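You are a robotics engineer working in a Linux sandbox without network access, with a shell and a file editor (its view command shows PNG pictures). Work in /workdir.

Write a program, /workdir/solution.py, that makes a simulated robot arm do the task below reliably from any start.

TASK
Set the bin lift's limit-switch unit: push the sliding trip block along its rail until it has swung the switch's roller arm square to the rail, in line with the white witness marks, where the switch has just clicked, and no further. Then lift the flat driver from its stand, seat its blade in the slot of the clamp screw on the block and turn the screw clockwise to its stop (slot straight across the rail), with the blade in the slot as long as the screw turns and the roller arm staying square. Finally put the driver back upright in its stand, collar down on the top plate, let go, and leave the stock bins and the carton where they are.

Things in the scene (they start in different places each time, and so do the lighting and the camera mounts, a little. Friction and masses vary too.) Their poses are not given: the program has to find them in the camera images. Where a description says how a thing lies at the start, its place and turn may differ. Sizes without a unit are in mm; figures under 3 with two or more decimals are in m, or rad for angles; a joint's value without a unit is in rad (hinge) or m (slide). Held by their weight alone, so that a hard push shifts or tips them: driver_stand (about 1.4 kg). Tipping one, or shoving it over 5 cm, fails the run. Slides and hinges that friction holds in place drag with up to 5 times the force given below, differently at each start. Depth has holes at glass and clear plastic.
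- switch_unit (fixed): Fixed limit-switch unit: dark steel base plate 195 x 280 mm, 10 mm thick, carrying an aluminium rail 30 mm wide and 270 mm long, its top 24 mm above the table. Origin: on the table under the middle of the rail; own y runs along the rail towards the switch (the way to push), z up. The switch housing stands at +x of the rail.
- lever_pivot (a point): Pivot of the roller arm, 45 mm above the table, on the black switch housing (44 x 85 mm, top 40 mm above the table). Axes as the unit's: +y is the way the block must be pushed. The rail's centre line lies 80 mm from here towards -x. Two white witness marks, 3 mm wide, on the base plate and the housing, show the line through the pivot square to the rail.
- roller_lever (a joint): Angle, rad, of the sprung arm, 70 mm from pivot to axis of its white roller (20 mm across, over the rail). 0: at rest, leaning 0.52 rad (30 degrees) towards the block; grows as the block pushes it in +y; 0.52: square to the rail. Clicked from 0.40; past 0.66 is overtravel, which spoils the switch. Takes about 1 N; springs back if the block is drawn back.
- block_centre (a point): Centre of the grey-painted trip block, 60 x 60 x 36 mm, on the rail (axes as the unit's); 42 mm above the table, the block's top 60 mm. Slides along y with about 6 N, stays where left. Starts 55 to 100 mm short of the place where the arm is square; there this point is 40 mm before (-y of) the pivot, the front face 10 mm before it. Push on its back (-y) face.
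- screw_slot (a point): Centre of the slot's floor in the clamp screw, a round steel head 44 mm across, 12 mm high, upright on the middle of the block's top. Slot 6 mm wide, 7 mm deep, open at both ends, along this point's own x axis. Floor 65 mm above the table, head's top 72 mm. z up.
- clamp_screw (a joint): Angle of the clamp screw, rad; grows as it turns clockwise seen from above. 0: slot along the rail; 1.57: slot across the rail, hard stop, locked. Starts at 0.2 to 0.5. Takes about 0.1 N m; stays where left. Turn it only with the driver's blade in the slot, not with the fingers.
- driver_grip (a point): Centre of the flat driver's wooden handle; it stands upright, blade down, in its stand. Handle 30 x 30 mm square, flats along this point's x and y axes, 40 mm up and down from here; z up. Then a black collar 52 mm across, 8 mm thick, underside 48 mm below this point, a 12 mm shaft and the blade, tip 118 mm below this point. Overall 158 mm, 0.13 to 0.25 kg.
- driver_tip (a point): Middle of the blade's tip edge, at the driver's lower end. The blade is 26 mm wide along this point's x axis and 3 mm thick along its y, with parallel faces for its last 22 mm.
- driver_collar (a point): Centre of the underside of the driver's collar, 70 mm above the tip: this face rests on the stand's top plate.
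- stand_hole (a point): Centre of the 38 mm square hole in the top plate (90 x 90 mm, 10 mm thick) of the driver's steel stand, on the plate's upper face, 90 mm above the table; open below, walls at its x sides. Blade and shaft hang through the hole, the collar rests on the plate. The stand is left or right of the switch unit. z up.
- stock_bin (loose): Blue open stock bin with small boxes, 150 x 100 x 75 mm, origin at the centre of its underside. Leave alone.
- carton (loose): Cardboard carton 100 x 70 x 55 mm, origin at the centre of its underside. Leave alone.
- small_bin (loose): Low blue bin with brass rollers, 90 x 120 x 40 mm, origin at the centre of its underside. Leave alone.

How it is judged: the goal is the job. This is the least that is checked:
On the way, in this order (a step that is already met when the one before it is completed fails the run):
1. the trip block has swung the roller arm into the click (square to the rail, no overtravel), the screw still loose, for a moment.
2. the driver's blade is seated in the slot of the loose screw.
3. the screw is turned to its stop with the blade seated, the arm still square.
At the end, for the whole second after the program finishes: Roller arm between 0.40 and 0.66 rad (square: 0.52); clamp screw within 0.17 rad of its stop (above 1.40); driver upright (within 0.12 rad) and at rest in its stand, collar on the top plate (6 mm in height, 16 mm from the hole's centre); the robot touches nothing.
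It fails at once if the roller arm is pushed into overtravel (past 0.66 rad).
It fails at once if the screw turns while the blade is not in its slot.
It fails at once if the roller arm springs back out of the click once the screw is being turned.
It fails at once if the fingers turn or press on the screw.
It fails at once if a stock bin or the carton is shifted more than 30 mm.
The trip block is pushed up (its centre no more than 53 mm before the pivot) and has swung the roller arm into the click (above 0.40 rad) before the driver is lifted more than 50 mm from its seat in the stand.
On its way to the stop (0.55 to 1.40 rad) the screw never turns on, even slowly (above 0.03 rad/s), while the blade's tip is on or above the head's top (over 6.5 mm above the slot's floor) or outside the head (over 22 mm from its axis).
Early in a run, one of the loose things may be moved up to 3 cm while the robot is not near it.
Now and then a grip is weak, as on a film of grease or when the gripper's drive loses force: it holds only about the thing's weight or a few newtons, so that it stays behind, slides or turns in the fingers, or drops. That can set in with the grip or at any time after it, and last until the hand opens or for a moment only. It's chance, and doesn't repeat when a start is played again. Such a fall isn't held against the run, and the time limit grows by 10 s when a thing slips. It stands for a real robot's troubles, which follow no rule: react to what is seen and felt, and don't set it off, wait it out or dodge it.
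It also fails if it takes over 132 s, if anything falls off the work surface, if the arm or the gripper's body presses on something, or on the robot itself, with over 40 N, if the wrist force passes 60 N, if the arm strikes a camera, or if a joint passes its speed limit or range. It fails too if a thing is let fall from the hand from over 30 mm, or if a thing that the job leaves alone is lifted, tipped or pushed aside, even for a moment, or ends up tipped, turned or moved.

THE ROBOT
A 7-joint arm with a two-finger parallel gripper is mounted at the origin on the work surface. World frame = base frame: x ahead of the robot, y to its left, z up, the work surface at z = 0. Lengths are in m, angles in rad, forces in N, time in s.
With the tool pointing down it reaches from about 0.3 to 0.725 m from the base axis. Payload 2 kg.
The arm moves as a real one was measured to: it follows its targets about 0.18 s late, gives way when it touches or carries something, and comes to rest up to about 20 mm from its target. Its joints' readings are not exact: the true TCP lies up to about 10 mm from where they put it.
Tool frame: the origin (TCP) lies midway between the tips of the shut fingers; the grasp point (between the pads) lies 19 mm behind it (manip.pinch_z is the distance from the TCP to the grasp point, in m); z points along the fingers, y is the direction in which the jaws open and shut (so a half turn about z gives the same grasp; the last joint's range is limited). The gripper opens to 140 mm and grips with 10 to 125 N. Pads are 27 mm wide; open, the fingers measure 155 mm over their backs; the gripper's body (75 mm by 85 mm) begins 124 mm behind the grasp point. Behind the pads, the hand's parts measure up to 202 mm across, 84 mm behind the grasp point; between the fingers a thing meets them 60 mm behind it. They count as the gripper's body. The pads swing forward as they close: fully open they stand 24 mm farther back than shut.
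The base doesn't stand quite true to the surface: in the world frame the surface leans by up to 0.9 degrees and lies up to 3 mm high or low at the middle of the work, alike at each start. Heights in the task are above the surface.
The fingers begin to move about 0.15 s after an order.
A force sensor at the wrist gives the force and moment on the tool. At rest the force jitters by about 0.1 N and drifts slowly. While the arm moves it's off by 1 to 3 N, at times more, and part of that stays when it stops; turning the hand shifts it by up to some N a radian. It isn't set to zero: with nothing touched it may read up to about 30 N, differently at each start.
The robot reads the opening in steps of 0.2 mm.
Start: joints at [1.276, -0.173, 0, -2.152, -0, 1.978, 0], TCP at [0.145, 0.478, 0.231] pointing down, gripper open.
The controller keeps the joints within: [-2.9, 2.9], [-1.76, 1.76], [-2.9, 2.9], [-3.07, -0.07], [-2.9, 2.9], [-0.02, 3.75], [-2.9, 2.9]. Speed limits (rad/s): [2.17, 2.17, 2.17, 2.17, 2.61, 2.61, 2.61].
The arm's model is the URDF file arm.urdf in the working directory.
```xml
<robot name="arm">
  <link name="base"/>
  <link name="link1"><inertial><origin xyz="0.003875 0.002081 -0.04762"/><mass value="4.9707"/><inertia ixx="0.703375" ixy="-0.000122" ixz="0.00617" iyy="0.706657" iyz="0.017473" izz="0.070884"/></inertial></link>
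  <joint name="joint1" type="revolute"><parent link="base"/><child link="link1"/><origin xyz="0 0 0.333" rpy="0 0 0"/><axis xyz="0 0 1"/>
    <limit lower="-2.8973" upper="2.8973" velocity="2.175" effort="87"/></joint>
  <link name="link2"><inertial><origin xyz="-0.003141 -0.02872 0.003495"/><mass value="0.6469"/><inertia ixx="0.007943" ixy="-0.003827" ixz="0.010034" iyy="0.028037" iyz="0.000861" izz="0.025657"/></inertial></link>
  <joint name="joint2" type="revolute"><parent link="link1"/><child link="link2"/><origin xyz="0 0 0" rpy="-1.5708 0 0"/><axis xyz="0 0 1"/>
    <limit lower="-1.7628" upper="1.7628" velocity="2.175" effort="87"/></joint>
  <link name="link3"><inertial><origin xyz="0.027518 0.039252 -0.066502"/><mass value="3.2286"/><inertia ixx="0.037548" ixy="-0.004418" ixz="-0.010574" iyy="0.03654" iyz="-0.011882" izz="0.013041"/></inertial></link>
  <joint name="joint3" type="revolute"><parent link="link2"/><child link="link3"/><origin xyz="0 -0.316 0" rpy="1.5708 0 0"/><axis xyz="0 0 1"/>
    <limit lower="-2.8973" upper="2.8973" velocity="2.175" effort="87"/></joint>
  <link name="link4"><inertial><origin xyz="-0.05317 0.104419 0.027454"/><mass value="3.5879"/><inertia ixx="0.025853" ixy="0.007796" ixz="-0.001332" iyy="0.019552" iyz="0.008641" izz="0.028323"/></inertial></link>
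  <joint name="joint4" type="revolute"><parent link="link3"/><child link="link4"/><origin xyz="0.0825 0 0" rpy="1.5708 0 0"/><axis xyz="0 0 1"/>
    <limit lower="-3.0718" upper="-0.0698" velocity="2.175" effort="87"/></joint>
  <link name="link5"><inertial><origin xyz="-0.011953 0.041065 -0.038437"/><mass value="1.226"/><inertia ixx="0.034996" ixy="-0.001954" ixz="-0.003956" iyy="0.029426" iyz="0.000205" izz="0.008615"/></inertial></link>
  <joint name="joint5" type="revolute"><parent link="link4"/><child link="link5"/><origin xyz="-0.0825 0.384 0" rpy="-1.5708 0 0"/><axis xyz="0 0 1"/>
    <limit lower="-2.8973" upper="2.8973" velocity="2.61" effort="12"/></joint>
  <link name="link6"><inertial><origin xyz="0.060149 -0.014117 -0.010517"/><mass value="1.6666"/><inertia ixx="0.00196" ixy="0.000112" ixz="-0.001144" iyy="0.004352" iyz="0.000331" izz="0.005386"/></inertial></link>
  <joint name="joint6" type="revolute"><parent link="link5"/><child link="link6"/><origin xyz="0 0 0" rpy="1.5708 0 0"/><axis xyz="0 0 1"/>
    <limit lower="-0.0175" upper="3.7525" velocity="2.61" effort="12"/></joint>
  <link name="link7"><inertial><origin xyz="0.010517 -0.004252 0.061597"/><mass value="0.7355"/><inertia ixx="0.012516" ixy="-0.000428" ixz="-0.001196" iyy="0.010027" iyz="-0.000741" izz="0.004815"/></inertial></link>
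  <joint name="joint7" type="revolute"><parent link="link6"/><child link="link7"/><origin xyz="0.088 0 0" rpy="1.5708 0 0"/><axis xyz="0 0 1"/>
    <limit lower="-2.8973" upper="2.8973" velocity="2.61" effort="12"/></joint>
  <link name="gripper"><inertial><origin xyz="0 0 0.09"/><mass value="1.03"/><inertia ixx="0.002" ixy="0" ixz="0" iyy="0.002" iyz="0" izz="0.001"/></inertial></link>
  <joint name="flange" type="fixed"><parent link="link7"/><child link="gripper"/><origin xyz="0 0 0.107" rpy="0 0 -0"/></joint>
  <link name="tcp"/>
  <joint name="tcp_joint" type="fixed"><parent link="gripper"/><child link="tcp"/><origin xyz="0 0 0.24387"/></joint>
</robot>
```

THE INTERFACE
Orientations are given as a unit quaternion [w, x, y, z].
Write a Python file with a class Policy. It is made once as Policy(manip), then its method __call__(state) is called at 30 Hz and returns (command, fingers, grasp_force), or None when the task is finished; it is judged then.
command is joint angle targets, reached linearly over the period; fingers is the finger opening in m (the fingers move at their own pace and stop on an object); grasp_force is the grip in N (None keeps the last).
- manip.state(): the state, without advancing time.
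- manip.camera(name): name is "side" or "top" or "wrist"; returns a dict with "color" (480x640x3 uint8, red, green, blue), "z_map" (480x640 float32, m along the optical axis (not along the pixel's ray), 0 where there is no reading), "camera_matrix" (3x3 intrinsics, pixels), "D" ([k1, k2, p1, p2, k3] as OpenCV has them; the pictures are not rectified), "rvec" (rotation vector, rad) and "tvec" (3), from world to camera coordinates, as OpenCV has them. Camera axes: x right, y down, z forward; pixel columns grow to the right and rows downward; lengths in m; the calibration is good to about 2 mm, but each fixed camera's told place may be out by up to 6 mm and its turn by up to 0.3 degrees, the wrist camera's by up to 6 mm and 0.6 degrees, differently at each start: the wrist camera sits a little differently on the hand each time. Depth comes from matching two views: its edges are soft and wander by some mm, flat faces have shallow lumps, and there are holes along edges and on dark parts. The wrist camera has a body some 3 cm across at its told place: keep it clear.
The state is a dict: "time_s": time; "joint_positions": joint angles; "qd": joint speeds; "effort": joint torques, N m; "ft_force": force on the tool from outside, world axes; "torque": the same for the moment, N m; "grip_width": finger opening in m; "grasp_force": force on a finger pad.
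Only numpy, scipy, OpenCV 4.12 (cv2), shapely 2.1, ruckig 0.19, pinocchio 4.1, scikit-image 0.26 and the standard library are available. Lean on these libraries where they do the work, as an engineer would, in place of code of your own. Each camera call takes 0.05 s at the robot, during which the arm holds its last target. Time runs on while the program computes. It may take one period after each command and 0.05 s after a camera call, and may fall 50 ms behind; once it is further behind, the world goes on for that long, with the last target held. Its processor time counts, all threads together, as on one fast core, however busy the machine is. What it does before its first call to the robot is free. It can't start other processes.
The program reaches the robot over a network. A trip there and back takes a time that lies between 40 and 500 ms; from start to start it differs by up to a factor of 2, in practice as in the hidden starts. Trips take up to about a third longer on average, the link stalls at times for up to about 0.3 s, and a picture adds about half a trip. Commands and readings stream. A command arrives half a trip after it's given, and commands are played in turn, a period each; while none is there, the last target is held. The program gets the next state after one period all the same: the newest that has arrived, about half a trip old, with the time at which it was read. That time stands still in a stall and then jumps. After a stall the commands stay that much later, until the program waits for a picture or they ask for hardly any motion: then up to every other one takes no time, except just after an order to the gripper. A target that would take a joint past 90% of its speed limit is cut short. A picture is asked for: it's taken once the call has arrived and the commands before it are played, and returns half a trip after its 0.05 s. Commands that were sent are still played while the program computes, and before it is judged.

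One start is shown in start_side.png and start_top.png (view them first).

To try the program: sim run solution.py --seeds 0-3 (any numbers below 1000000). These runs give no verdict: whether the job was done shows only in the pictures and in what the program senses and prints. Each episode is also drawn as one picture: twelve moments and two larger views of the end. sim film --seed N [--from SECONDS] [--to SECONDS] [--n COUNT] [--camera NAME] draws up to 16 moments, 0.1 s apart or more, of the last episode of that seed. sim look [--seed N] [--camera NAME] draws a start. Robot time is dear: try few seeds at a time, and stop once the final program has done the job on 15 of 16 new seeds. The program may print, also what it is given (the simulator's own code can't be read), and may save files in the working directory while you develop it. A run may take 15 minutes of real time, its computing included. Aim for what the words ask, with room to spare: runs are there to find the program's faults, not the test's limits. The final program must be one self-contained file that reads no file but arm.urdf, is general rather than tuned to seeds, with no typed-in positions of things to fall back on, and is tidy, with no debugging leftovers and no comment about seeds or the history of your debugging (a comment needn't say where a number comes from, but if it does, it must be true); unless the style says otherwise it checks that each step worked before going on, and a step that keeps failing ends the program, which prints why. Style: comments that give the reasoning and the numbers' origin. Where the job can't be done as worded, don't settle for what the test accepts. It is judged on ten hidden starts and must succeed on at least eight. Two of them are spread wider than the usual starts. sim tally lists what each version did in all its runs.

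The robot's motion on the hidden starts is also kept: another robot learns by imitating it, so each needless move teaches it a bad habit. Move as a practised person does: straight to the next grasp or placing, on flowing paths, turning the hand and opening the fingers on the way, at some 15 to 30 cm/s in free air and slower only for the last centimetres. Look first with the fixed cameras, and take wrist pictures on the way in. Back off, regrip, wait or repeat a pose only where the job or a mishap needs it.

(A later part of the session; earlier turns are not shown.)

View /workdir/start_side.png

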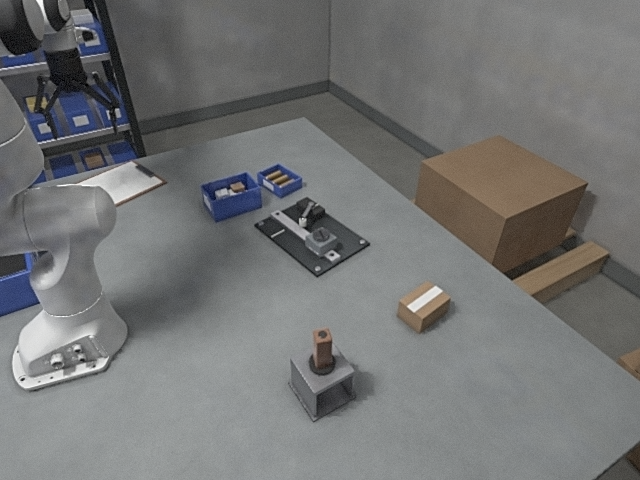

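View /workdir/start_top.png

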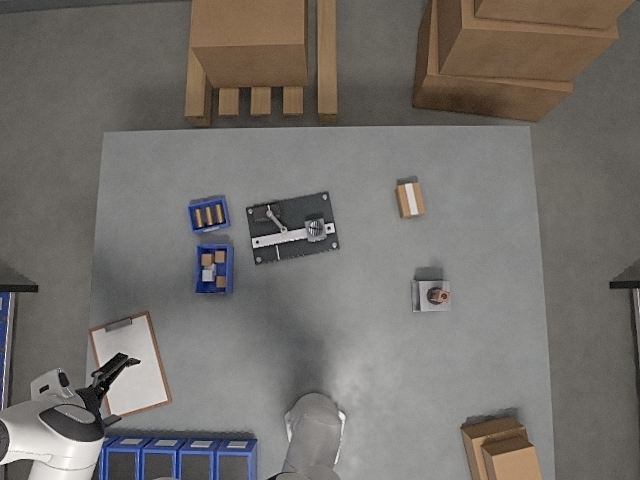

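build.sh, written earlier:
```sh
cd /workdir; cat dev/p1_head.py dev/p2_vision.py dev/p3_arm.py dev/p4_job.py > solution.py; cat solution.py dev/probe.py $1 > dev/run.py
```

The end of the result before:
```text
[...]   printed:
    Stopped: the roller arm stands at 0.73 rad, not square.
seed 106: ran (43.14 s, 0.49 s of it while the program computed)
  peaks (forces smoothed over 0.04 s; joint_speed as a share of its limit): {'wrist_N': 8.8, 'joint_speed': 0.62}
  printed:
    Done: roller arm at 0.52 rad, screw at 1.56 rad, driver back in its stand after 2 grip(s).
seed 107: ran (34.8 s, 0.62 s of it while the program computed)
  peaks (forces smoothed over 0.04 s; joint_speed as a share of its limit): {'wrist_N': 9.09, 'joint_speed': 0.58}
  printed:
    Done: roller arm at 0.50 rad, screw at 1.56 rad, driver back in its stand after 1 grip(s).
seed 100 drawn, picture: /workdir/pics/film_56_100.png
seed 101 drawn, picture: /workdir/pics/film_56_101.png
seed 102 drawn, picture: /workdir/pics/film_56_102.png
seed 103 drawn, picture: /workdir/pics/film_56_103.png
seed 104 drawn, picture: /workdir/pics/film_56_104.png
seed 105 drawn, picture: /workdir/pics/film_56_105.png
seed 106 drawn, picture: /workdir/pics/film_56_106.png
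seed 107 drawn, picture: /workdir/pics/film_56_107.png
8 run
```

```bash
cd /workdir; sim run dev/run.py --seeds 105 | cut -c1-190 | tee dev/last.txt; T=$(grep -oP 'tag \K\d+' dev/last.txt); cat > dev/t12.py <<'E'
import sys,pickle; sys.path[:0]=['dev','.']
from solution import *
log,pics=pickle.load(open('data/r%s.pkl'%sys.argv[1],'rb')); a,b=pics[2:4]; A=Arm()
tl=[pin.log3(View(p['name'],p).levelling(.5*X)[:3,:3]) for p in pics[:2]]; A.base=frame(.5*X,np.mean(tl,0))@frame(-.5*X); A.trim(a['state']['joint_positions'],a['hand'])
U,b0=b['unit'][:2]; fr=lambda q:transform(inverse(U)@A.pose(q),np.array([(-13.5,0,0),(-13.5,0,-20)])*MM)[:,1].max()*1e3+30
for l in log[a['i']+25:b['i']:2]: print('%.3f blk %.1f ref %.1f load %.1f F %.1f'%(l['time_s'],fr(l['joint_positions']),fr(l['ref']),l['load']@U[:3,1],(a['state']['ft_force']-l['ft_force'])@U[:3,1]))
E
python3 dev/t12.py $T
```

View /workdir/pics/film_56_105.png

```text
seed 105: ran (12.37 s, 0.38 s of it while the program computed)
  peaks (forces smoothed over 0.04 s; joint_speed as a share of its limit): {'wrist_N': 9.0, 'joint_speed': 0.32}
  printed:
          finger [-0.   -5.88  0.  ]
    5.3 set_block err [ 1.88 -0.99 -2.16] dq [-0.8  8.9  1.3  6.5 -2.5  1.8  6.2] qd 0.001 dtw [1.09 1.03] rise -4.5 w 0.0 f 0
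          unit [575.69  11.9    0.  ] [0.  0.  4.1] blk -98.80 screw 0.416 m0.82
    10.9 set_block err [ 2.69 -2.83 -0.47] dq [  1.    4.2   3.    3.5 -23.3   4.2  13.9] qd 0.002 dtw [-0.33 -0.04] rise -4.0 w -0.0 f 3
          unit [578.91  -0.88   0.  ] [0.   0.   4.28] blk 34.88 screw 0.415 m0.71
          LEVER 0.734 m0.28
    Stopped: the roller arm stands at 0.73 rad, not square.
    tag 3306 delay 0.39
seed 105 drawn, picture: /workdir/pics/film_57_105.png
1 run
6.125 blk -101.9 ref -110.3 load 0.0 F 0.3
6.217 blk -104.2 ref -110.7 load 0.0 F -0.2
6.275 blk -105.7 ref -110.8 load 0.0 F 0.2
6.350 blk -107.5 ref -110.8 load 0.0 F -0.0
6.417 blk -108.9 ref -110.8 load 0.0 F -0.8
6.467 blk -109.8 ref -110.5 load 0.0 F -0.7
6.550 blk -110.7 ref -108.8 load 0.0 F 0.0
6.617 blk -111.0 ref -105.8 load 0.0 F 0.4
6.683 blk -111.1 ref -101.5 load 0.0 F 0.1
6.733 blk -111.1 ref -96.8 load 0.0 F -0.0
6.800 blk -111.1 ref -92.1 load 0.0 F -0.1
6.883 blk -111.1 ref -87.5 load 0.0 F -0.1
6.925 blk -110.9 ref -82.8 load 0.0 F 0.4
7.017 blk -108.4 ref -78.1 load 0.0 F 0.3
7.083 blk -104.1 ref -73.5 load 0.0 F 0.8
7.133 blk -99.9 ref -68.8 load 0.0 F 0.3
7.208 blk -96.6 ref -68.3 load 1.4 F 5.0
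7.267 blk -96.4 ref -67.9 load 2.7 F 5.6
7.342 blk -95.9 ref -67.4 load 4.1 F 6.6
7.408 blk -94.7 ref -66.9 load 5.5 F 7.0
7.483 blk -92.0 ref -65.9 load 6.6 F 7.3
7.550 blk -88.5 ref -61.5 load 6.7 F 7.0
7.592 blk -86.7 ref -57.0 load 6.8 F 3.1
7.683 blk -84.7 ref -52.3 load 6.8 F 6.5
7.742 blk -83.0 ref -47.7 load 6.8 F 6.7
7.808 blk -80.3 ref -43.0 load 6.8 F 6.9
7.875 blk -77.2 ref -38.3 load 6.8 F 6.7
7.950 blk -71.7 ref -34.7 load 7.1 F 9.1
8.000 blk -66.8 ref -30.9 load 7.4 F 7.3
8.067 blk -60.5 ref -26.6 load 7.5 F 7.2
8.150 blk -53.5 ref -21.9 load 7.5 F 7.3
8.208 blk -49.2 ref -17.3 load 7.5 F 7.4
8.283 blk -44.0 ref -12.6 load 7.5 F 7.1
8.350 blk -39.7 ref -7.9 load 7.5 F 6.7
8.417 blk -36.5 ref -3.6 load 7.5 F 8.5
8.483 blk -32.8 ref 0.2 load 7.5 F 8.0
8.533 blk -29.6 ref 3.1 load 7.7 F 7.9
8.617 blk -23.7 ref 5.8 load 7.7 F 8.0
8.650 blk -21.3 ref 7.6 load 7.7 F 7.9
8.750 blk -14.2 ref 9.3 load 7.7 F 8.7
8.783 blk -11.8 ref 10.2 load 7.9 F 8.4
8.875 blk -5.8 ref 11.4 load 7.9 F 7.2
8.950 blk -1.6 ref 12.5 load 7.9 F 6.7
9.017 blk 1.3 ref 13.6 load 7.9 F 7.9
9.075 blk 3.7 ref 14.7 load 7.9 F 7.5
9.142 blk 5.8 ref 15.8 load 7.9 F 7.9
9.217 blk 7.5 ref 16.8 load 7.9 F 6.7
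9.283 blk 8.8 ref 17.7 load 7.9 F 7.1
9.333 blk 9.9 ref 18.6 load 7.9 F 6.8
9.408 blk 11.3 ref 19.3 load 7.9 F 6.8
9.483 blk 12.6 ref 19.9 load 7.9 F 6.7
9.542 blk 13.6 ref 20.4 load 7.9 F 6.8
9.617 blk 14.8 ref 20.8 load 7.9 F 7.0
9.683 blk 15.8 ref 21.2 load 7.9 F 6.7
9.742 blk 16.6 ref 21.5 load 7.9 F 6.8
9.817 blk 17.5 ref 21.8 load 7.9 F 6.9
9.875 blk 18.1 ref 22.1 load 7.9 F 6.9
9.950 blk 18.8 ref 22.2 load 7.9 F 6.9
10.008 blk 19.3 ref 22.5 load 7.9 F 6.6
10.083 blk 19.8 ref 22.6 load 7.9 F 6.6
10.150 blk 20.1 ref 22.6 load 7.9 F 6.9
10.208 blk 20.4 ref 22.8 load 7.9 F 6.9
10.283 blk 20.7 ref 22.8 load 7.9 F 6.8
```

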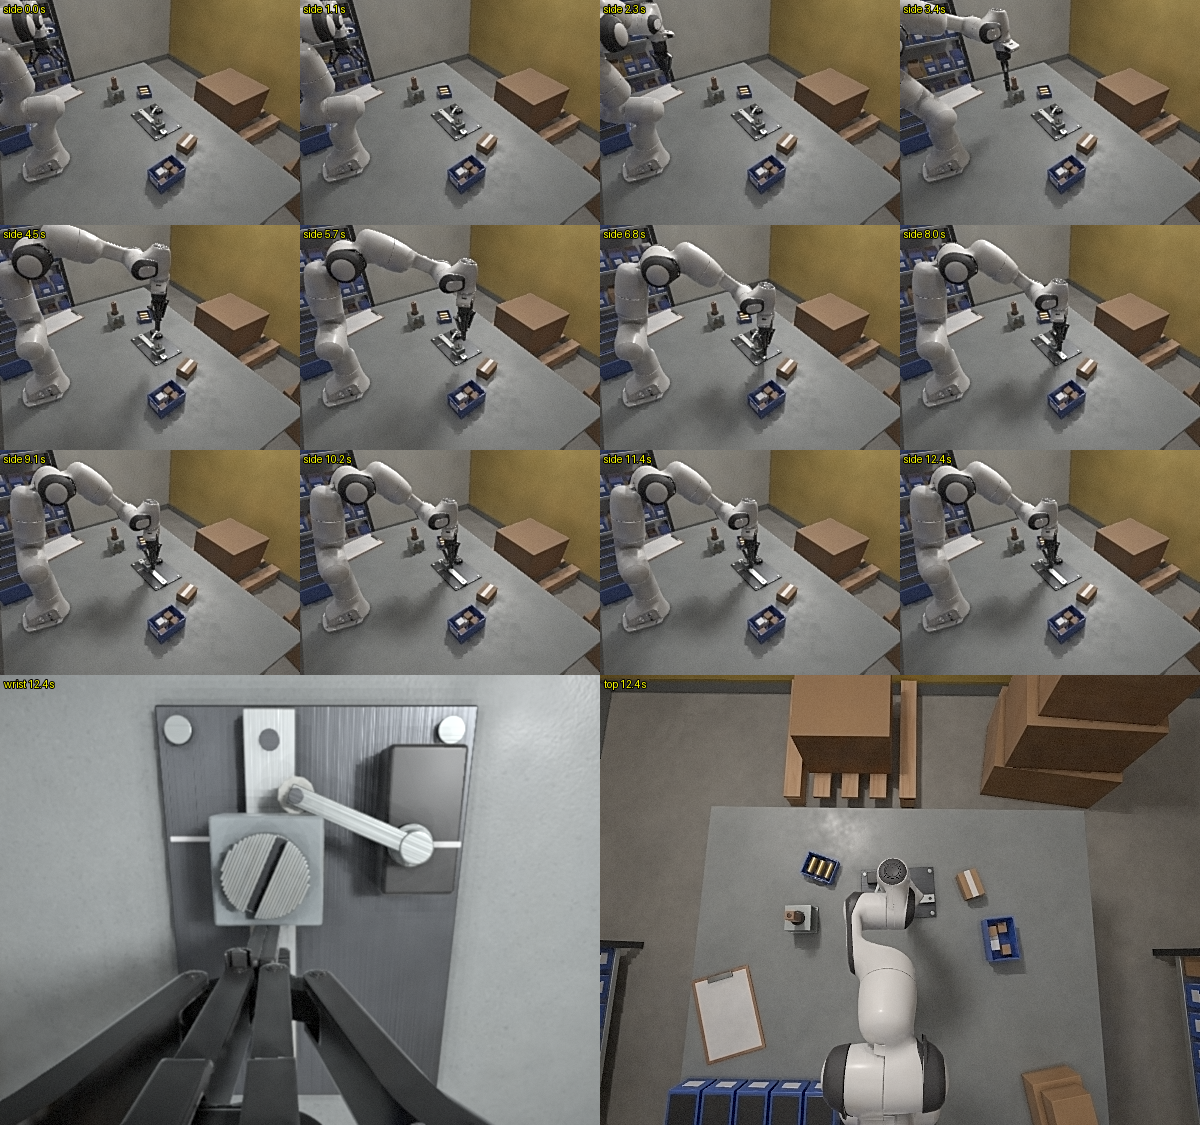

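```bash
cd /workdir; cat > dev/t13.py <<'E'
import sys,pickle,glob; sys.path[:0]=['dev','.']
from solution import *; from v import hcol
log,pics=pickle.load(open('data/r3306.pkl','rb')); p=pics[2]; print(p['unit'],pics[3]['unit'])
v=View('wrist',p); v.pose=p['pose']; im=p['color'][...,::-1].copy()
for T,c in((p['unit'][0],(0,0,255)),(pics[3]['unit'][0],(0,255,0))):
    for o in fixed_outlines(transform(inverse(T),v.pose[:3,3])):
        for x in v.project(transform(T,o.points)): cv2.circle(im,tuple(x.round().astype(int).tolist()),1,c,-1)
t=pics[0]; top=View('top',t); x,y=top.project(p['unit'][0][None,:3,3])[0].astype(int)
cv2.imwrite('pics/a.png',np.hstack([im]+[cv2.resize(a[y-70:y+50,x-70:x+70],None,fx=4,fy=4,interpolation=0) for a in(t['color'][...,::-1],hcol(-t['z_map'],t['z_map']>0,-1.3,-1.15))]))
for fn in sorted(glob.glob('data/r[0-9]*.pkl')):
    log,pics=pickle.load(open(fn,'rb')); a,b=pics[2]['unit'],pics[3]['unit']; D=inverse(b[0])@a[0]; print(fn[6:10],(D[:2,3]*1e3).round(),np.degrees(heading(D)).round(1),'blk %.0f %.0f'%(a[1]*1e3,b[1]*1e3),end=' | ')
E
python3 dev/t13.py
```

View /workdir/pics/a.png

```text
(array([[ 0.99939083, -0.0348995 ,  0.        ,  0.581     ],
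       [ 0.0348995 ,  0.99939083,  0.        ,  0.001     ],
       [ 0.        ,  0.        ,  1.        ,  0.        ],
       [ 0.        ,  0.        ,  0.        ,  1.        ]]), np.float64(-0.0735), None) (array([[ 0.99744152, -0.0714871 ,  0.        ,  0.57568631],
       [ 0.0714871 ,  0.99744152,  0.        ,  0.01190135],
       [ 0.        ,  0.        ,  1.        ,  0.        ],
       [ 0.        ,  0.        ,  0.        ,  1.        ]]), np.float64(-0.09879987580632976), np.float64(0.41620119762426855))
0078 [-4. -1.] -0.4 blk -50 -52 | 0200 [-8. -5.] 0.1 blk -59 -60 | 0354 [-6.  2.] 1.3 blk -71 -72 | 0994 [-5.  2.] 0.2 blk -58 -61 | 1170 [ 2. 12.] -0.5 blk -37 -37 | 1257 [-8. 10.] -0.7 blk -72 -73 | 1258 [ 2. -3.] 0.3 blk -58 -61 | 1646 [-4. 16.] -0.5 blk -50 -47 | 1651 [-9. -2.] 0.3 blk -49 -53 | 1679 [-4.  7.] 0.7 blk -55 -58 | 1903 [2. 1.] 1.3 blk -52 -53 | 2535 [-0.  2.] 0.3 blk -70 -71 | 2818 [-3. -3.] -0.4 blk -78 -80 | 3247 [8. 5.] 1.3 blk -67 -66 | 3306 [  5. -11.] -2.1 blk -74 -99 | 3410 [1. 1.] 0.6 blk -56 -58 | 4130 [5. 5.] -0.1 blk -62 -63 | 4324 [-0.  1.] 0.2 blk -54 -54 | 4513 [-5.  1.] -0.1 blk -58 -58 | 5208 [4. 4.] -0.1 blk -39 -39 | 5568 [-3. -2.] -0.5 blk -62 -65 | 5989 [2. 8.] -0.3 blk -38 -35 | 6911 [-3.  5.] -0.7 blk -40 -41 | 7012 [3. 6.] -0.0 blk -38 -38 | 7185 [-3.  5.] 0.8 blk -76 -79 | 7596 [-6.  8.] -1.7 blk -60 -56 | 7824 [-9. 10.] -0.6 blk -62 -64 | 8036 [-9. 12.] -0.4 blk -48 -48 | 8280 [-6.  6.] -0.1 blk -53 -52 | 8983 [-6.  7.] -1.2 blk -77 -74 | 9697 [-6. -2.] -0.5 blk -53 -57 |
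```

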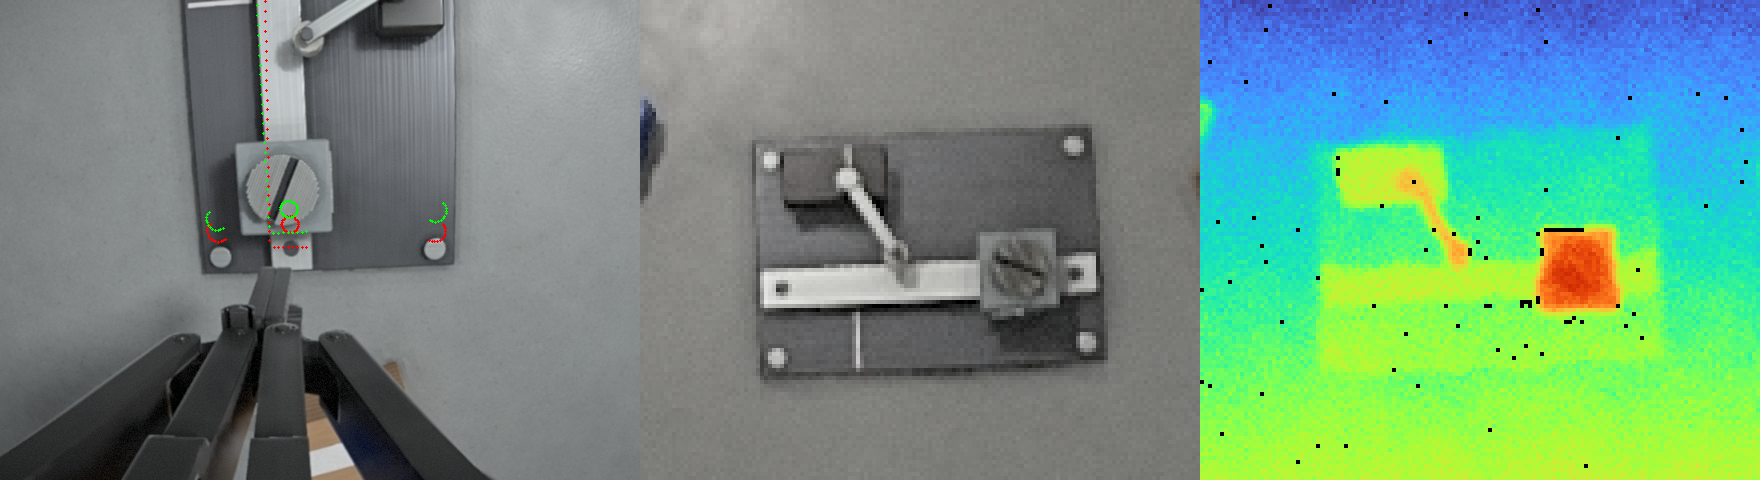

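```bash
cd /workdir; python3 - <<'E'
import sys,pickle; sys.path[:0]=['dev','.']
from solution import *
for tag in('4324','7824','1258'):
    log,pics=pickle.load(open('data/r%s.pkl'%tag,'rb'))
    for i in(3,-3):
        p=pics[i]; v=View('wrist',p); v.pose=p['pose']; u=measure_unit(v,p['unit'][0]); Q=v.points(u.pose)*1e3; Q=Q[(abs(Q[:,0]-27)<115)&(abs(Q[:,1])<155)]
        print([np.percentile(Q[(abs(Q[:,2]-h)<1.2)&((h==10)|(Q[:,0]>55)),:2],[.3,99.7],axis=0).T.round().tolist() for h in(10,40)])
E
python3 - <<'E'
import sys; sys.path.insert(0,'/workdir/dev'); from ed import edit
s=open('/workdir/dev/p2_vision.py').read()
edit('p2_vision.py',s[s.index('    def search(self'):s.index('    def align(self')],'',
'''def find_unit(view):''','''# Centres and half sizes of plate, rail and housing. The sizes are the text's; the centres were measured in wrist pictures.
FOOTPRINTS = np.array([[(27.5, 0), (97.5, 140)], [(0, 0), (15, 135)], [(90, 74), (22, 42.5)]]) * MM


def outside_parts(points):
    """How far points in the unit's frame lie outside the footprints of plate, rail and housing."""
    return [(abs(points[..., :2] - centre) - half).max(-1) for centre, half in FOOTPRINTS]


def find_unit(view):''',
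'- half) * cell / MM','- half) * cell',
s[s.index('        x, y = np.moveaxis(grid'):s.index('        pattern = (level')],
'''        plate, rail, housing = outside_parts(grid @ frame(turn=np.radians(degrees) * Z)[:2, :2])
        level = np.select([housing < 0, rail < 0, plate < 0, plate < 15 * MM], [3, 2, 1, 0], -1)
''',
'''def fixed_outlines(eye):''','''def unit_from_depth(view, guess):
    """Move a guess of the unit's pose until the readings at each of its heights lie on the part of that height.

    Unlike edges, these areas pull the right way from several centimetres off.
    """
    points = view.points(guess)[::5]
    points = points[outside_parts(points)[0] < 50 * MM]
    levels = abs(points[:, 2:] - (0, PLATE_TOP, RAIL_TOP, HOUSING_TOP)) < 2 * MM
    points, level = points[levels.any(1)], levels.argmax(1)[levels.any(1)]

    def place(v):
        return frame((v[0], v[1], 0), v[2] * Z)

    def conflicts(v):
        plate, rail, housing = outside_parts(transform(inverse(place(v)), points))
        bare_plate = np.maximum.reduce([plate, -rail, -housing])
        return np.maximum(np.choose(level, [-plate, bare_plate, rail, housing]), 0) / MM

    values = np.zeros(3)
    for tolerance in (15, 2):  # readings further astray than this, in mm, are taken for a bin or the carton
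        values = least_squares(conflicts, values, x_scale=[10 * MM, 10 * MM, 0.05], loss="cauchy", f_scale=tolerance,
                               ftol=1e-4, max_nfev=20).x
    return guess @ place(values)


def fixed_outlines(eye):''',
'''    fixed = fixed_outlines(transform(inverse(guess), view.pose[:3, 3]))
    base = view.search(fixed, guess, 40)
''','''    base = unit_from_depth(view, guess)
    fixed = fixed_outlines(transform(inverse(base), view.pose[:3, 3]))
''',
'''    rough, _ = view.align([(fixed, unit_at)], np.zeros(3), np.array([5 * MM, 5 * MM, 0.05]), (8, 4))
''','''    rough, matched = view.align([(fixed, unit_at)], np.zeros(3), np.array([2 * MM, 2 * MM, 0.02]), (6, 3))
    if matched < 0.5:
        raise Failure("the switch unit is not recognised in the wrist picture")
''',
'''    values, matched = view.align(parts, rough, np.array([2 * MM, 2 * MM, 0.02, 3 * MM, 0.1]), (3, 2))
    if matched < 0.4:
        raise Failure("the switch unit is not recognised in the wrist picture")
''','''    values, _ = view.align(parts, rough, np.array([2 * MM, 2 * MM, 0.02, 3 * MM, 0.1]), (3, 2))
''')
edit('p4_job.py',
'''        self.unit = measure_unit(self.look(calibrate=True), self.unit.pose)
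''','''        # Overtravel can't be undone, so the top camera, good to about 4 mm here, has a say in the first push.
        longest = BLOCK_SET - self.unit.block + 4 * MM
        self.unit = measure_unit(self.look(calibrate=True), self.unit.pose)
''','yield from self.push(unloaded)','yield from self.push(min(BLOCK_SET - self.unit.block, longest), unloaded)',
'''    def push(self, unloaded):
        """Push the block on by as much as it was last seen to be short, counted from where it is felt.
''','''    def push(self, distance, unloaded):
        """Push the block on by a distance, counted from where it is felt; unloaded is the force read in free air.
''','short = BLOCK_SET - self.unit.block - (front - face)','short = distance - (front - face)')
E
sh dev/build.sh; cat > dev/t14.py <<'E'
import sys,pickle,glob,time; sys.path[:0]=['dev','.']
import solution as S; from solution import *
np.set_printoptions(suppress=True,precision=2,linewidth=180)
m=[]; al=View.align
def a2(s,*a,**k): r=al(s,*a,**k); m.append(r[1]); return r
View.align=a2; rng=np.random.default_rng(1); R=[]; T=[]
for fn in sorted(glob.glob('data/r[0-9]*.pkl')):
    log,pics=pickle.load(open(fn,'rb'))
    for i,p in enumerate(pics[2:]):
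        if 'hand' not in p: continue
        h=transform(inverse(p['unit'][0]),p['hand'][:3,3])
        if abs(h[0])>.02 or abs(h[1])>.15 or h[2]>.21: continue
        v=View('wrist',p); v.pose=p['pose']; t=time.process_time(); u=measure_unit(v,p['unit'][0]); T.append(time.process_time()-t)
        if fn[6:10]=='3306': print('105:',u.block)
        for k in range(4):
            g=u.pose@frame((*rng.uniform(-.03,.03,2),0),rng.uniform(-.1,.1)*Z); D=inverse(u.pose)@unit_from_depth(v,g)
            try: w=measure_unit(v,g); e=length((slot_pose(w)-slot_pose(u))[:3,3])*1e3; eb=abs(w.block-u.block)*1e3; mm=m[-2]
            except Failure: e=eb=99; mm=m[-1]
            R.append([*(D[:2,3]*1e3),np.degrees(heading(D)),e,eb,mm])
            if e>.4 or eb>.5: print(fn,i,np.array(R[-1]))
R=np.array(R); print(len(R),R.mean(0),R.min(0),R.max(0),np.mean(T))
E
python3 dev/t14.py
```

```text
[[[-68.0, 123.0], [-135.0, 114.0]], [[66.0, 108.0], [31.0, 109.0]]]
[[[-69.0, 110.0], [-138.0, 138.0]], [[62.0, 106.0], [49.0, 113.0]]]
[[[-69.0, 124.0], [-135.0, 115.0]], [[67.0, 108.0], [31.0, 110.0]]]
[[[-69.0, 116.0], [-138.0, 138.0]], [[66.0, 109.0], [-30.0, 112.0]]]
[[[-68.0, 123.0], [-134.0, 120.0]], [[67.0, 107.0], [32.0, 112.0]]]
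[[[-68.0, 118.0], [-137.0, 138.0]], [[66.0, 130.0], [-26.0, 112.0]]]
Traceback (most recent call last):
  File "/workdir/dev/t14.py", line 13, in <module>
    v=View('wrist',p); v.pose=p['pose']; t=time.process_time(); u=measure_unit(v,p['unit'][0]); T.append(time.process_time()-t)
                                                                  ~~~~~~~~~~~~^^^^^^^^^^^^^^^^
  File "/workdir/solution.py", line 338, in measure_unit
    raise Failure("the switch unit is not recognised in the wrist picture")
solution.Failure: the switch unit is not recognised in the wrist picture
```

```bash
cd /workdir; sed -i 's/\[(90, 74), (22, 42.5)\]/[(87, 72), (22, 42.5)]/' dev/p2_vision.py; sh dev/build.sh; python3 - <<'E'
import sys; sys.path.insert(0,'/workdir/dev'); from ed import edit
edit('t14.py',"t=time.process_time(); u=measure_unit(v,p['unit'][0]); T.append(time.process_time()-t)","""t=time.process_time()
        try: u=measure_unit(v,p['unit'][0]); T.append(time.process_time()-t)
        except Failure: D=inverse(p['unit'][0])@unit_from_depth(v,p['unit'][0]); print('FAIL',fn,i,m[-1],D[:2,3]*1e3,np.degrees(heading(D))); continue""")
E
python3 dev/t14.py | tail -50
```

```text
105: -0.06977561382309806
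105: 0.04764947502823225
704 [ 0.34 -0.38 -0.06  0.    0.    0.98] [-0.84 -4.68 -0.67  0.    0.    0.81] [1.59 2.33 0.72 0.02 0.02 1.  ] 0.1750561018749989
```

```bash
cd /workdir; sed -i 's/np.array(\[2 \* MM, 2 \* MM, 0.02\]), (6, 3))/np.array([5 * MM, 5 * MM, 0.03]), (14, 7, 3))/' dev/p2_vision.py; sh dev/build.sh; python3 dev/t14.py | tail; sed 's/^for fn in/ud=S.unit_from_depth; S.unit_from_depth=lambda v,g:ud(v,g)@frame((*rng.uniform(-.004,.004,2),0),rng.uniform(-.015,.015)*Z)\nfor fn in/' dev/t14.py > dev/t15.py; python3 dev/t15.py | tail
```

```text
105: -0.06977586429685179
105: 0.04764871493567376
704 [ 0.34 -0.38 -0.06  0.    0.    0.98] [-0.84 -4.68 -0.67  0.    0.    0.81] [1.59 2.33 0.72 0.01 0.01 1.  ] 0.1772300735340908
105: -0.06977603048691926
105: 0.04760315695852467
704 [ 0.34 -0.39 -0.06  0.    0.    0.98] [-0.84 -4.48 -0.74  0.    0.    0.81] [1.58 2.35 0.71 0.06 0.06 1.  ] 0.18022383460227423
```

```bash
cd /workdir; cat > dev/t16.py <<'E'
import sys,pickle,glob,time; sys.path[:0]=['dev','.']
import solution as S; from solution import *
np.set_printoptions(suppress=True,precision=2,linewidth=180); rng=np.random.default_rng(1); R=[];H=[];W=[]
for fn in sorted(glob.glob('data/r[0-9]*.pkl')):
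    if '4324' in fn: continue
    log,pics=pickle.load(open(fn,'rb'))
    top,side=View('top',pics[0]),View('side',pics[1])
    for v in(top,side): v.pose=v.levelling(.5*X)@v.pose
    st=find_stand(top,side); walls = np.array([(x, y, z) for x in (-44, 44) for y in range(-24, 25, 6) for z in range(-60, -24, 5)]) * MM
    W.append([round(np.degrees(heading(st)))]+[int(sum((v.beyond(transform(st@frame(turn=a*Z), walls)) > 15 * MM).sum() for v in (top, side))) for a in(0,np.pi/2)])
    for i,p in enumerate(pics[2:]):
        if 'hand' not in p or length((p['hand']-p['stand'])[:2,3])>.04: continue
        v=View('wrist',p); v.pose=p['pose']; s=measure_stand(v,p['stand']); held=p['state']['grip_width']<.05
        d=None if held else standing_driver(v,s@frame(.048*Z))
        for k in range(4):
            w=measure_stand(v,s@frame((*rng.uniform(-.035,.035,2),0),rng.uniform(-.25,.25)*Z)); D=inverse(s)@w; r=[length(D[:2,3])*1e3,abs(np.degrees(heading(D))),0,0]
            if d is not None: e=inverse(d)@standing_driver(v,w@frame(.048*Z)); r[2:]=length(e[:3,3])*1e3,abs(np.degrees(nearest(heading(e),0,np.pi/2)))
            (H if held else R).append(r)
            if r[0]>2: print(fn,i,held,r)
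print(len(R),np.max(R,0),len(H),np.max(H,0)); print(W)
E
python3 dev/t16.py; sim run solution.py --seeds 105
```

```text
248 [0.48 0.78 0.01 0.14] 268 [0.47 0.7  0.   0.  ]
[[17, 3, 138], [-6, 76, 144], [-3, 3, 142], [10, 0, 143], [12, 14, 144], [-10, 72, 143], [1, 12, 136], [-2, 73, 137], [-14, 74, 144], [-14, 10, 129], [-9, 61, 145], [8, 3, 144], [-10, 30, 143], [-6, 1, 143], [2, 2, 133], [7, 18, 144], [6, 1, 138], [-10, 25, 142], [14, 3, 118], [12, 3, 141], [-11, 86, 140], [-15, 2, 144], [-17, 32, 143], [-9, 98, 132], [-6, 18, 143], [4, 0, 120], [-16, 69, 140], [10, 130, 144], [-13, 30, 135], [9, 3, 134]]
seed 105: ran (37.79 s, 1.15 s of it while the program computed)
  peaks (forces smoothed over 0.04 s; joint_speed as a share of its limit): {'wrist_N': 8.89, 'joint_speed': 0.58}
  printed:
    Done: roller arm at 0.51 rad, screw at 1.56 rad, driver back in its stand after 1 grip(s).
seed 105 drawn, picture: /workdir/pics/film_58_105.png
1 run
```

```bash
cd /workdir; python3 - <<'E'
import sys; sys.path.insert(0,'/workdir/dev'); from ed import edit
s=open('/workdir/dev/p2_vision.py').read()
edit('p2_vision.py',s[s.index('    # The walls are at the x sides'):s.index('def measure_stand')],
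'''    # The walls are at the x sides, so the lines of sight that end well under the plate come in through a y side.
    pose, through_x, through_y = frame((*centre, STAND_TOP), yaw * Z), 0, 0
    for view in (top, side):
        points, eye = view.points(pose), transform(inverse(pose), view.pose[:3, 3])[:2]
        under = points[(abs(points + 60 * MM * Z) < 33 * MM).all(1), :2]
        to_x, to_y = ((np.sign(eye) * STAND_HALF - under) / (eye - under)).T
        enters_x = (to_x > 0) & ((to_x < to_y) | (to_y < 0))
        through_x, through_y = through_x + enters_x.sum(), through_y + (~enters_x).sum()
    return pose if through_y >= through_x else pose @ frame(turn=np.pi / 2 * Z)


''')
E
sh dev/build.sh; cat > dev/t17.py <<'E'
import pickle,glob
exec(open('solution.py').read().replace('    return pose if through_y >=','    print(sorted([int(through_x),int(through_y)]),end=" ")\n    return pose if through_y >='))
for fn in sorted(glob.glob('data/r[0-9]*.pkl')):
    log,pics=pickle.load(open(fn,'rb')); top,side=View('top',pics[0]),View('side',pics[1])
    for v in(top,side): v.pose=v.levelling(.5*X)@v.pose
    print(round(np.degrees(nearest(heading(find_stand(top,side)),0,np.pi))),end=' | ')
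E
python3 dev/t17.py
```

```text
[2, 149] 17 | [11, 335] -6 | [0, 311] -3 | [0, 230] 10 | [4, 299] 12 | [10, 389] -10 | [41, 595] 1 | [0, 303] -2 | [0, 435] -14 | [0, 342] -14 | [0, 352] -9 | [0, 210] 8 | [0, 350] -10 | [0, 370] -6 | [1, 308] 2 | [0, 281] 7 | [9, 388] 6 | [0, 364] -11 | [0, 340] -10 | [71, 280] 14 | [3, 375] 12 | [0, 353] -11 | [0, 494] -15 | [0, 320] -17 | [0, 289] -9 | [0, 427] -6 | [0, 209] 4 | [0, 267] -16 | [5, 276] 10 | [0, 477] -13 | [0, 265] 9 |
```

```bash
cd /workdir; md5sum solution.py; sim run solution.py --seeds 200-207 | grep -v "printed:" | sed 's/peaks (.*limit)://'
```

```text
8e0b389a10885d714e019d89cd9fa042  solution.py
seed 200: ran (39.67 s, 1.02 s of it while the program computed)
   {'wrist_N': 9.24, 'joint_speed': 0.58}
    Done: roller arm at 0.51 rad, screw at 1.56 rad, driver back in its stand after 1 grip(s).
seed 201: ran (36.9 s, 0.98 s of it while the program computed)
   {'wrist_N': 10.52, 'joint_speed': 0.58}
    Done: roller arm at 0.55 rad, screw at 1.55 rad, driver back in its stand after 1 grip(s).
seed 202: ran (38.03 s, 1.04 s of it while the program computed)
   {'wrist_N': 8.71, 'joint_speed': 0.56}
    Done: roller arm at 0.51 rad, screw at 1.55 rad, driver back in its stand after 1 grip(s).
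seed 203: ran (38.14 s, 1.0 s of it while the program computed)
   {'wrist_N': 9.09, 'joint_speed': 0.55}
    Done: roller arm at 0.51 rad, screw at 1.56 rad, driver back in its stand after 1 grip(s).
seed 204: ran (38.28 s, 0.83 s of it while the program computed)
   {'wrist_N': 8.09, 'joint_speed': 0.64}
    Done: roller arm at 0.51 rad, screw at 1.56 rad, driver back in its stand after 1 grip(s).
seed 205: ran (37.3 s, 1.0 s of it while the program computed)
   {'wrist_N': 8.77, 'joint_speed': 0.63}
    Done: roller arm at 0.51 rad, screw at 1.55 rad, driver back in its stand after 1 grip(s).
seed 206: ran (39.14 s, 0.96 s of it while the program computed)
   {'wrist_N': 9.84, 'joint_speed': 0.41}
    Done: roller arm at 0.52 rad, screw at 1.56 rad, driver back in its stand after 2 grip(s).
seed 207: ran (37.32 s, 1.01 s of it while the program computed)
   {'wrist_N': 9.37, 'joint_speed': 0.59}
    Done: roller arm at 0.51 rad, screw at 1.55 rad, driver back in its stand after 1 grip(s).
seed 200 drawn, picture: /workdir/pics/film_66_200.png
seed 201 drawn, picture: /workdir/pics/film_66_201.png
seed 202 drawn, picture: /workdir/pics/film_66_202.png
seed 203 drawn, picture: /workdir/pics/film_66_203.png
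seed 204 drawn, picture: /workdir/pics/film_66_204.png
seed 205 drawn, picture: /workdir/pics/film_66_205.png
seed 206 drawn, picture: /workdir/pics/film_66_206.png
seed 207 drawn, picture: /workdir/pics/film_66_207.png
8 run
```

```bash
cd /workdir; sim run solution.py --seeds 208-215 | grep -v "printed:" | sed 's/peaks (.*limit)://'; sim tally; python3 - <<'E'
import cv2,glob,numpy as np
I=[]
for s in range(200,216):
    im=cv2.imread(sorted(glob.glob('/workdir/pics/film_*_%d.png'%s))[-1]); a=np.hstack([im[760:1060,150:400],im[780:1080,720:1080]]); I.append(cv2.putText(a,str(s),(5,20),0,.7,(0,255,255),2))
I+=[I[0]*0]*2
cv2.imwrite('/workdir/pics/a.png',np.vstack([np.hstack(I[i:i+3]) for i in range(0,18,3)]))
E
```

View /workdir/pics/a.png

```text
seed 208: ran (38.78 s, 0.78 s of it while the program computed)
   {'wrist_N': 8.54, 'joint_speed': 0.34}
    Done: roller arm at 0.51 rad, screw at 1.57 rad, driver back in its stand after 1 grip(s).
seed 209: ran (36.23 s, 0.84 s of it while the program computed)
   {'wrist_N': 8.98, 'joint_speed': 0.45}
    Done: roller arm at 0.51 rad, screw at 1.56 rad, driver back in its stand after 1 grip(s).
seed 210: ran (35.79 s, 0.8 s of it while the program computed)
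   {'wrist_N': 11.85, 'joint_speed': 0.61}
    Done: roller arm at 0.51 rad, screw at 1.56 rad, driver back in its stand after 1 grip(s).
seed 211: ran (36.95 s, 0.78 s of it while the program computed)
   {'wrist_N': 8.53, 'joint_speed': 0.61}
    Done: roller arm at 0.50 rad, screw at 1.54 rad, driver back in its stand after 1 grip(s).
seed 212: ran (37.67 s, 0.85 s of it while the program computed)
   {'wrist_N': 8.74, 'joint_speed': 0.55}
    Done: roller arm at 0.52 rad, screw at 1.55 rad, driver back in its stand after 1 grip(s).
seed 213: ran (36.57 s, 1.0 s of it while the program computed)
   {'wrist_N': 10.09, 'joint_speed': 0.63}
    Done: roller arm at 0.51 rad, screw at 1.56 rad, driver back in its stand after 1 grip(s).
seed 214: ran (39.3 s, 0.96 s of it while the program computed)
   {'wrist_N': 9.21, 'joint_speed': 0.6}
    Done: roller arm at 0.51 rad, screw at 1.54 rad, driver back in its stand after 1 grip(s).
seed 215: ran (38.57 s, 1.01 s of it while the program computed)
   {'wrist_N': 11.37, 'joint_speed': 0.64}
    Done: roller arm at 0.50 rad, screw at 1.57 rad, driver back in its stand after 1 grip(s).
seed 208 drawn, picture: /workdir/pics/film_74_208.png
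seed 209 drawn, picture: /workdir/pics/film_74_209.png
seed 210 drawn, picture: /workdir/pics/film_74_210.png
seed 211 drawn, picture: /workdir/pics/film_74_211.png
seed 212 drawn, picture: /workdir/pics/film_74_212.png
seed 213 drawn, picture: /workdir/pics/film_74_213.png
seed 214 drawn, picture: /workdir/pics/film_74_214.png
seed 215 drawn, picture: /workdir/pics/film_74_215.png
8 run
versions 1-11: 33 runs
version 12, dev/run.py: 1 runs, on seeds 11; peak wrist force 11 N, highest fall 8 mm, largest shift of a thing to be left alone 0 mm
version 13, dev/run.py: 1 runs, on seeds 8; peak wrist force 10 N, highest fall 93 mm, largest shift of a thing to be left alone 0 mm
version 14, dev/run.py: 1 runs, on seeds 10; peak wrist force 9 N, highest fall 102 mm, largest shift of a thing to be left alone 0 mm
version 15, dev/run.py: 8 runs, on seeds 40-47; peak wrist force 11 N, highest fall 0 mm, largest shift of a thing to be left alone 0 mm
version 16, dev/run.py: 1 runs, on seeds 4; peak wrist force 9 N, highest fall 0 mm, largest shift of a thing to be left alone 0 mm
version 17, dev/run.py: 1 runs, on seeds 6; peak wrist force 9 N, highest fall 0 mm, largest shift of a thing to be left alone 0 mm
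version 18, dev/run.py: 1 runs, on seeds 4; peak wrist force 10 N, highest fall 0 mm, largest shift of a thing to be left alone 0 mm
version 19, dev/run.py: 1 runs, on seeds 6; peak wrist force 10 N, highest fall 0 mm, largest shift of a thing to be left alone 0 mm
version 20, solution.py: 8 runs, on seeds 100-107; peak wrist force 11 N, highest fall 0 mm, largest shift of a thing to be left alone 0 mm
version 21, dev/run.py: 1 runs, on seeds 105; peak wrist force 9 N, highest fall 0 mm, largest shift of a thing to be left alone 0 mm
version 22, solution.py: 1 runs, on seeds 105; peak wrist force 9 N, highest fall 0 mm, largest shift of a thing to be left alone 0 mm
version 23, solution.py as it stands: 16 runs, on seeds 200-215; peak wrist force 12 N, highest fall 0 mm, largest shift of a thing to be left alone 0 mm
```

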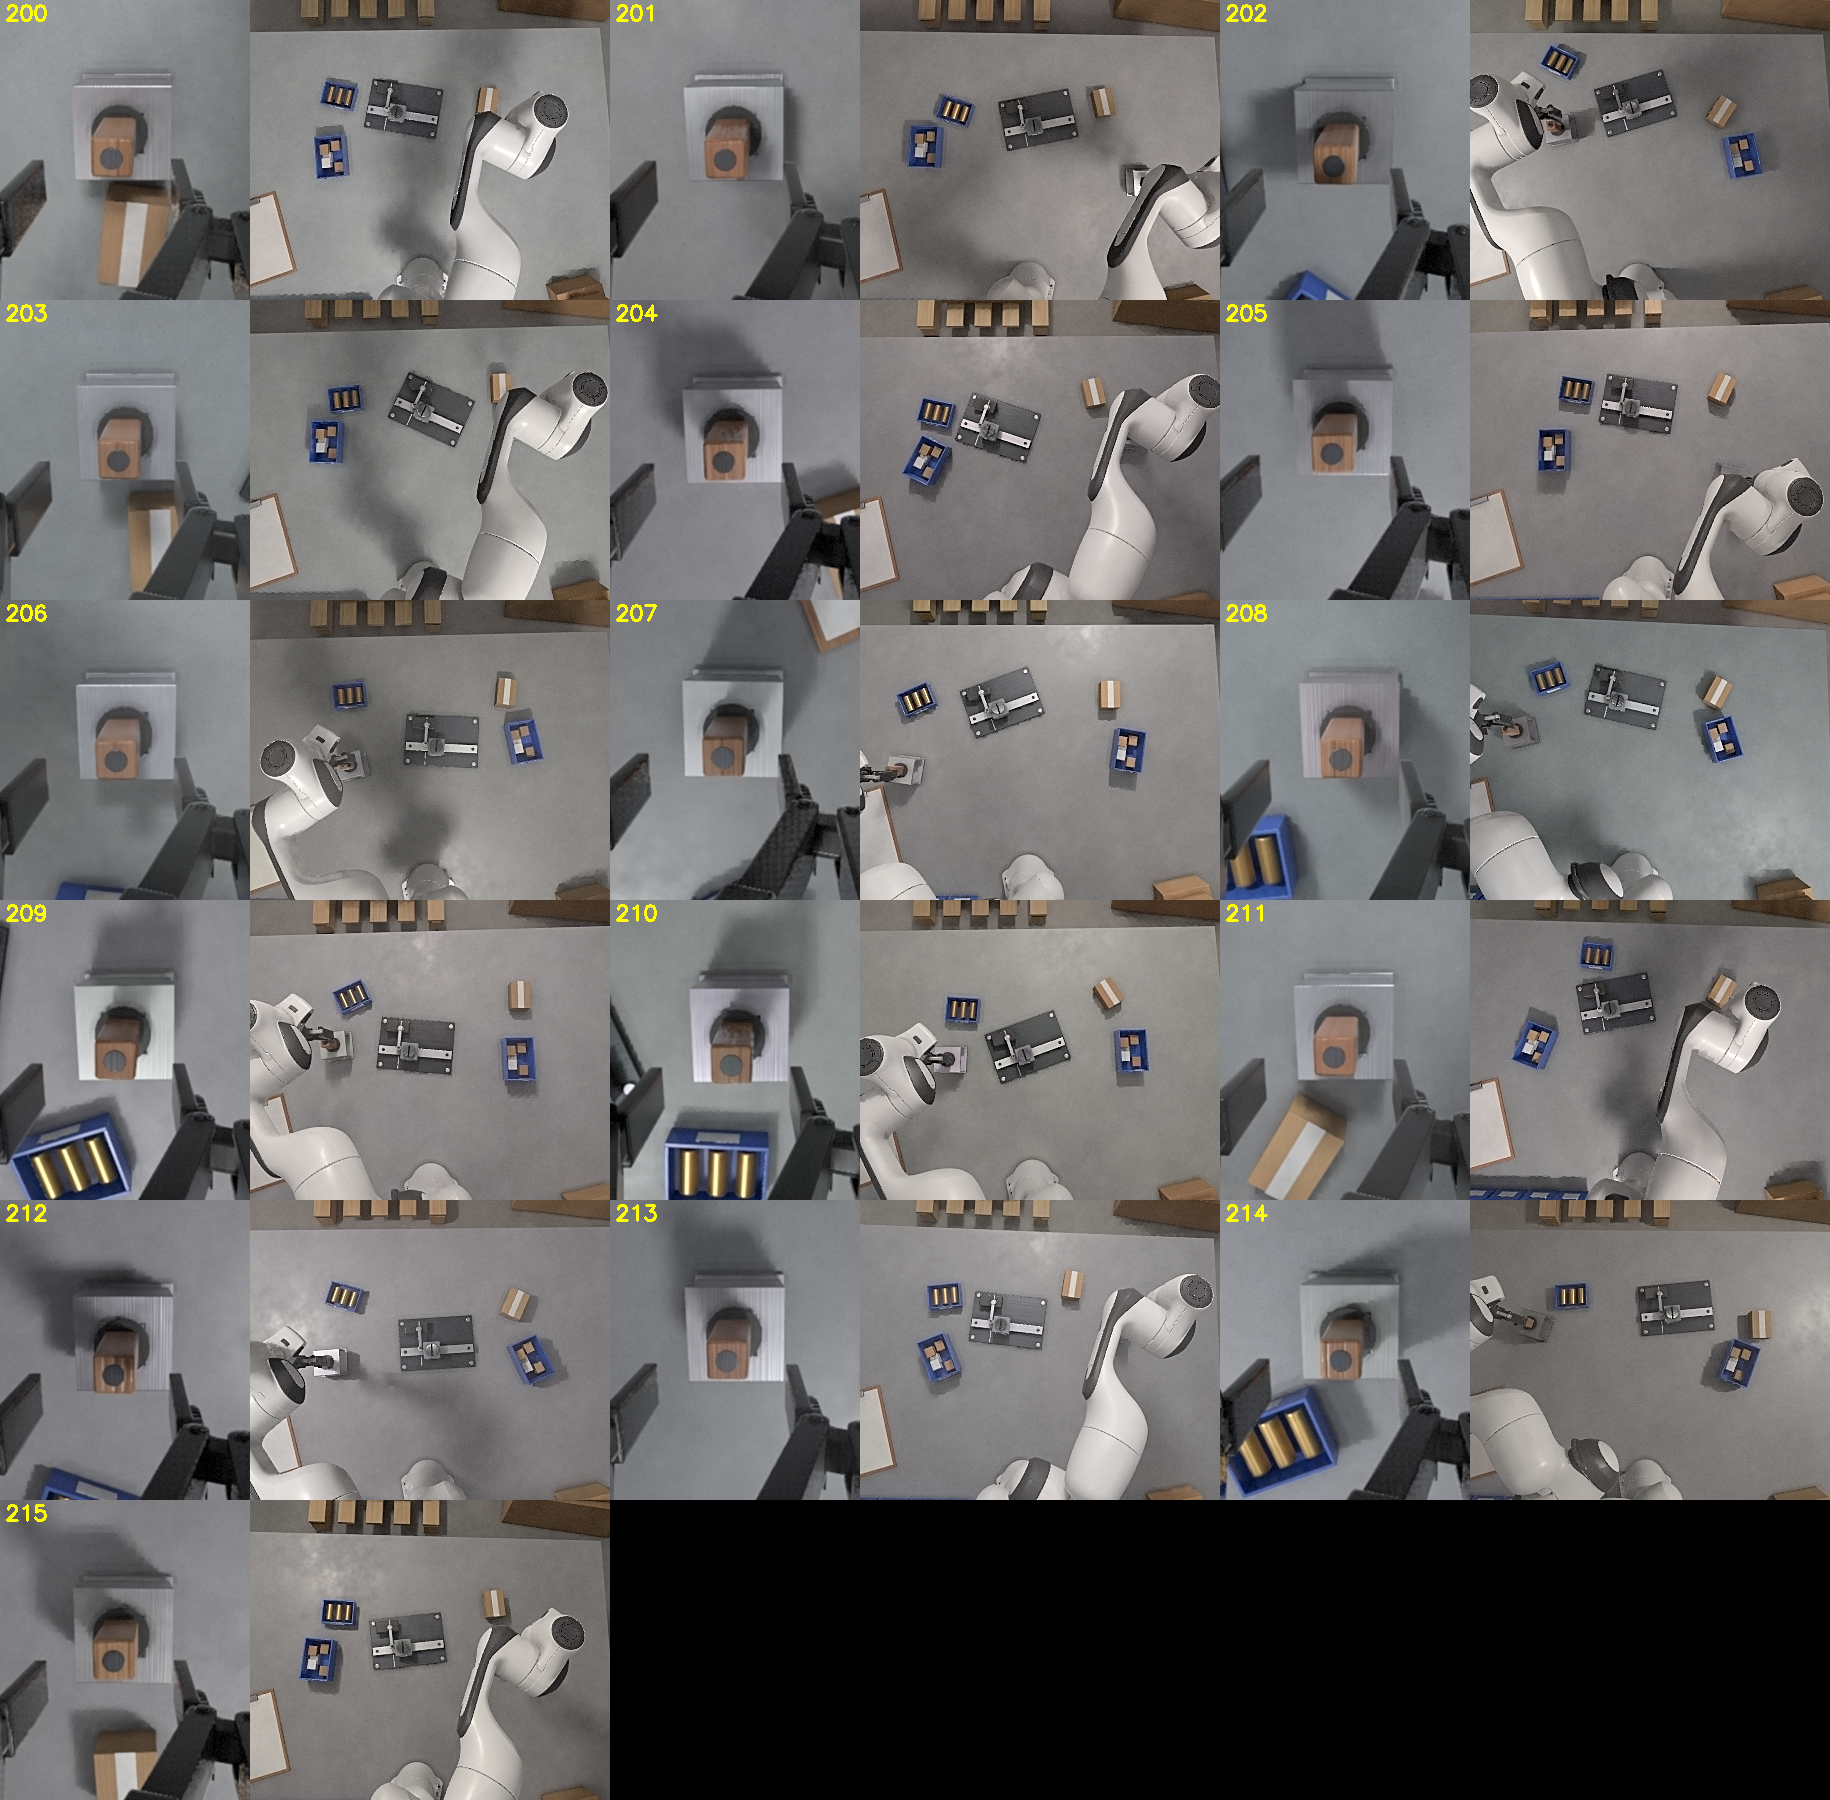

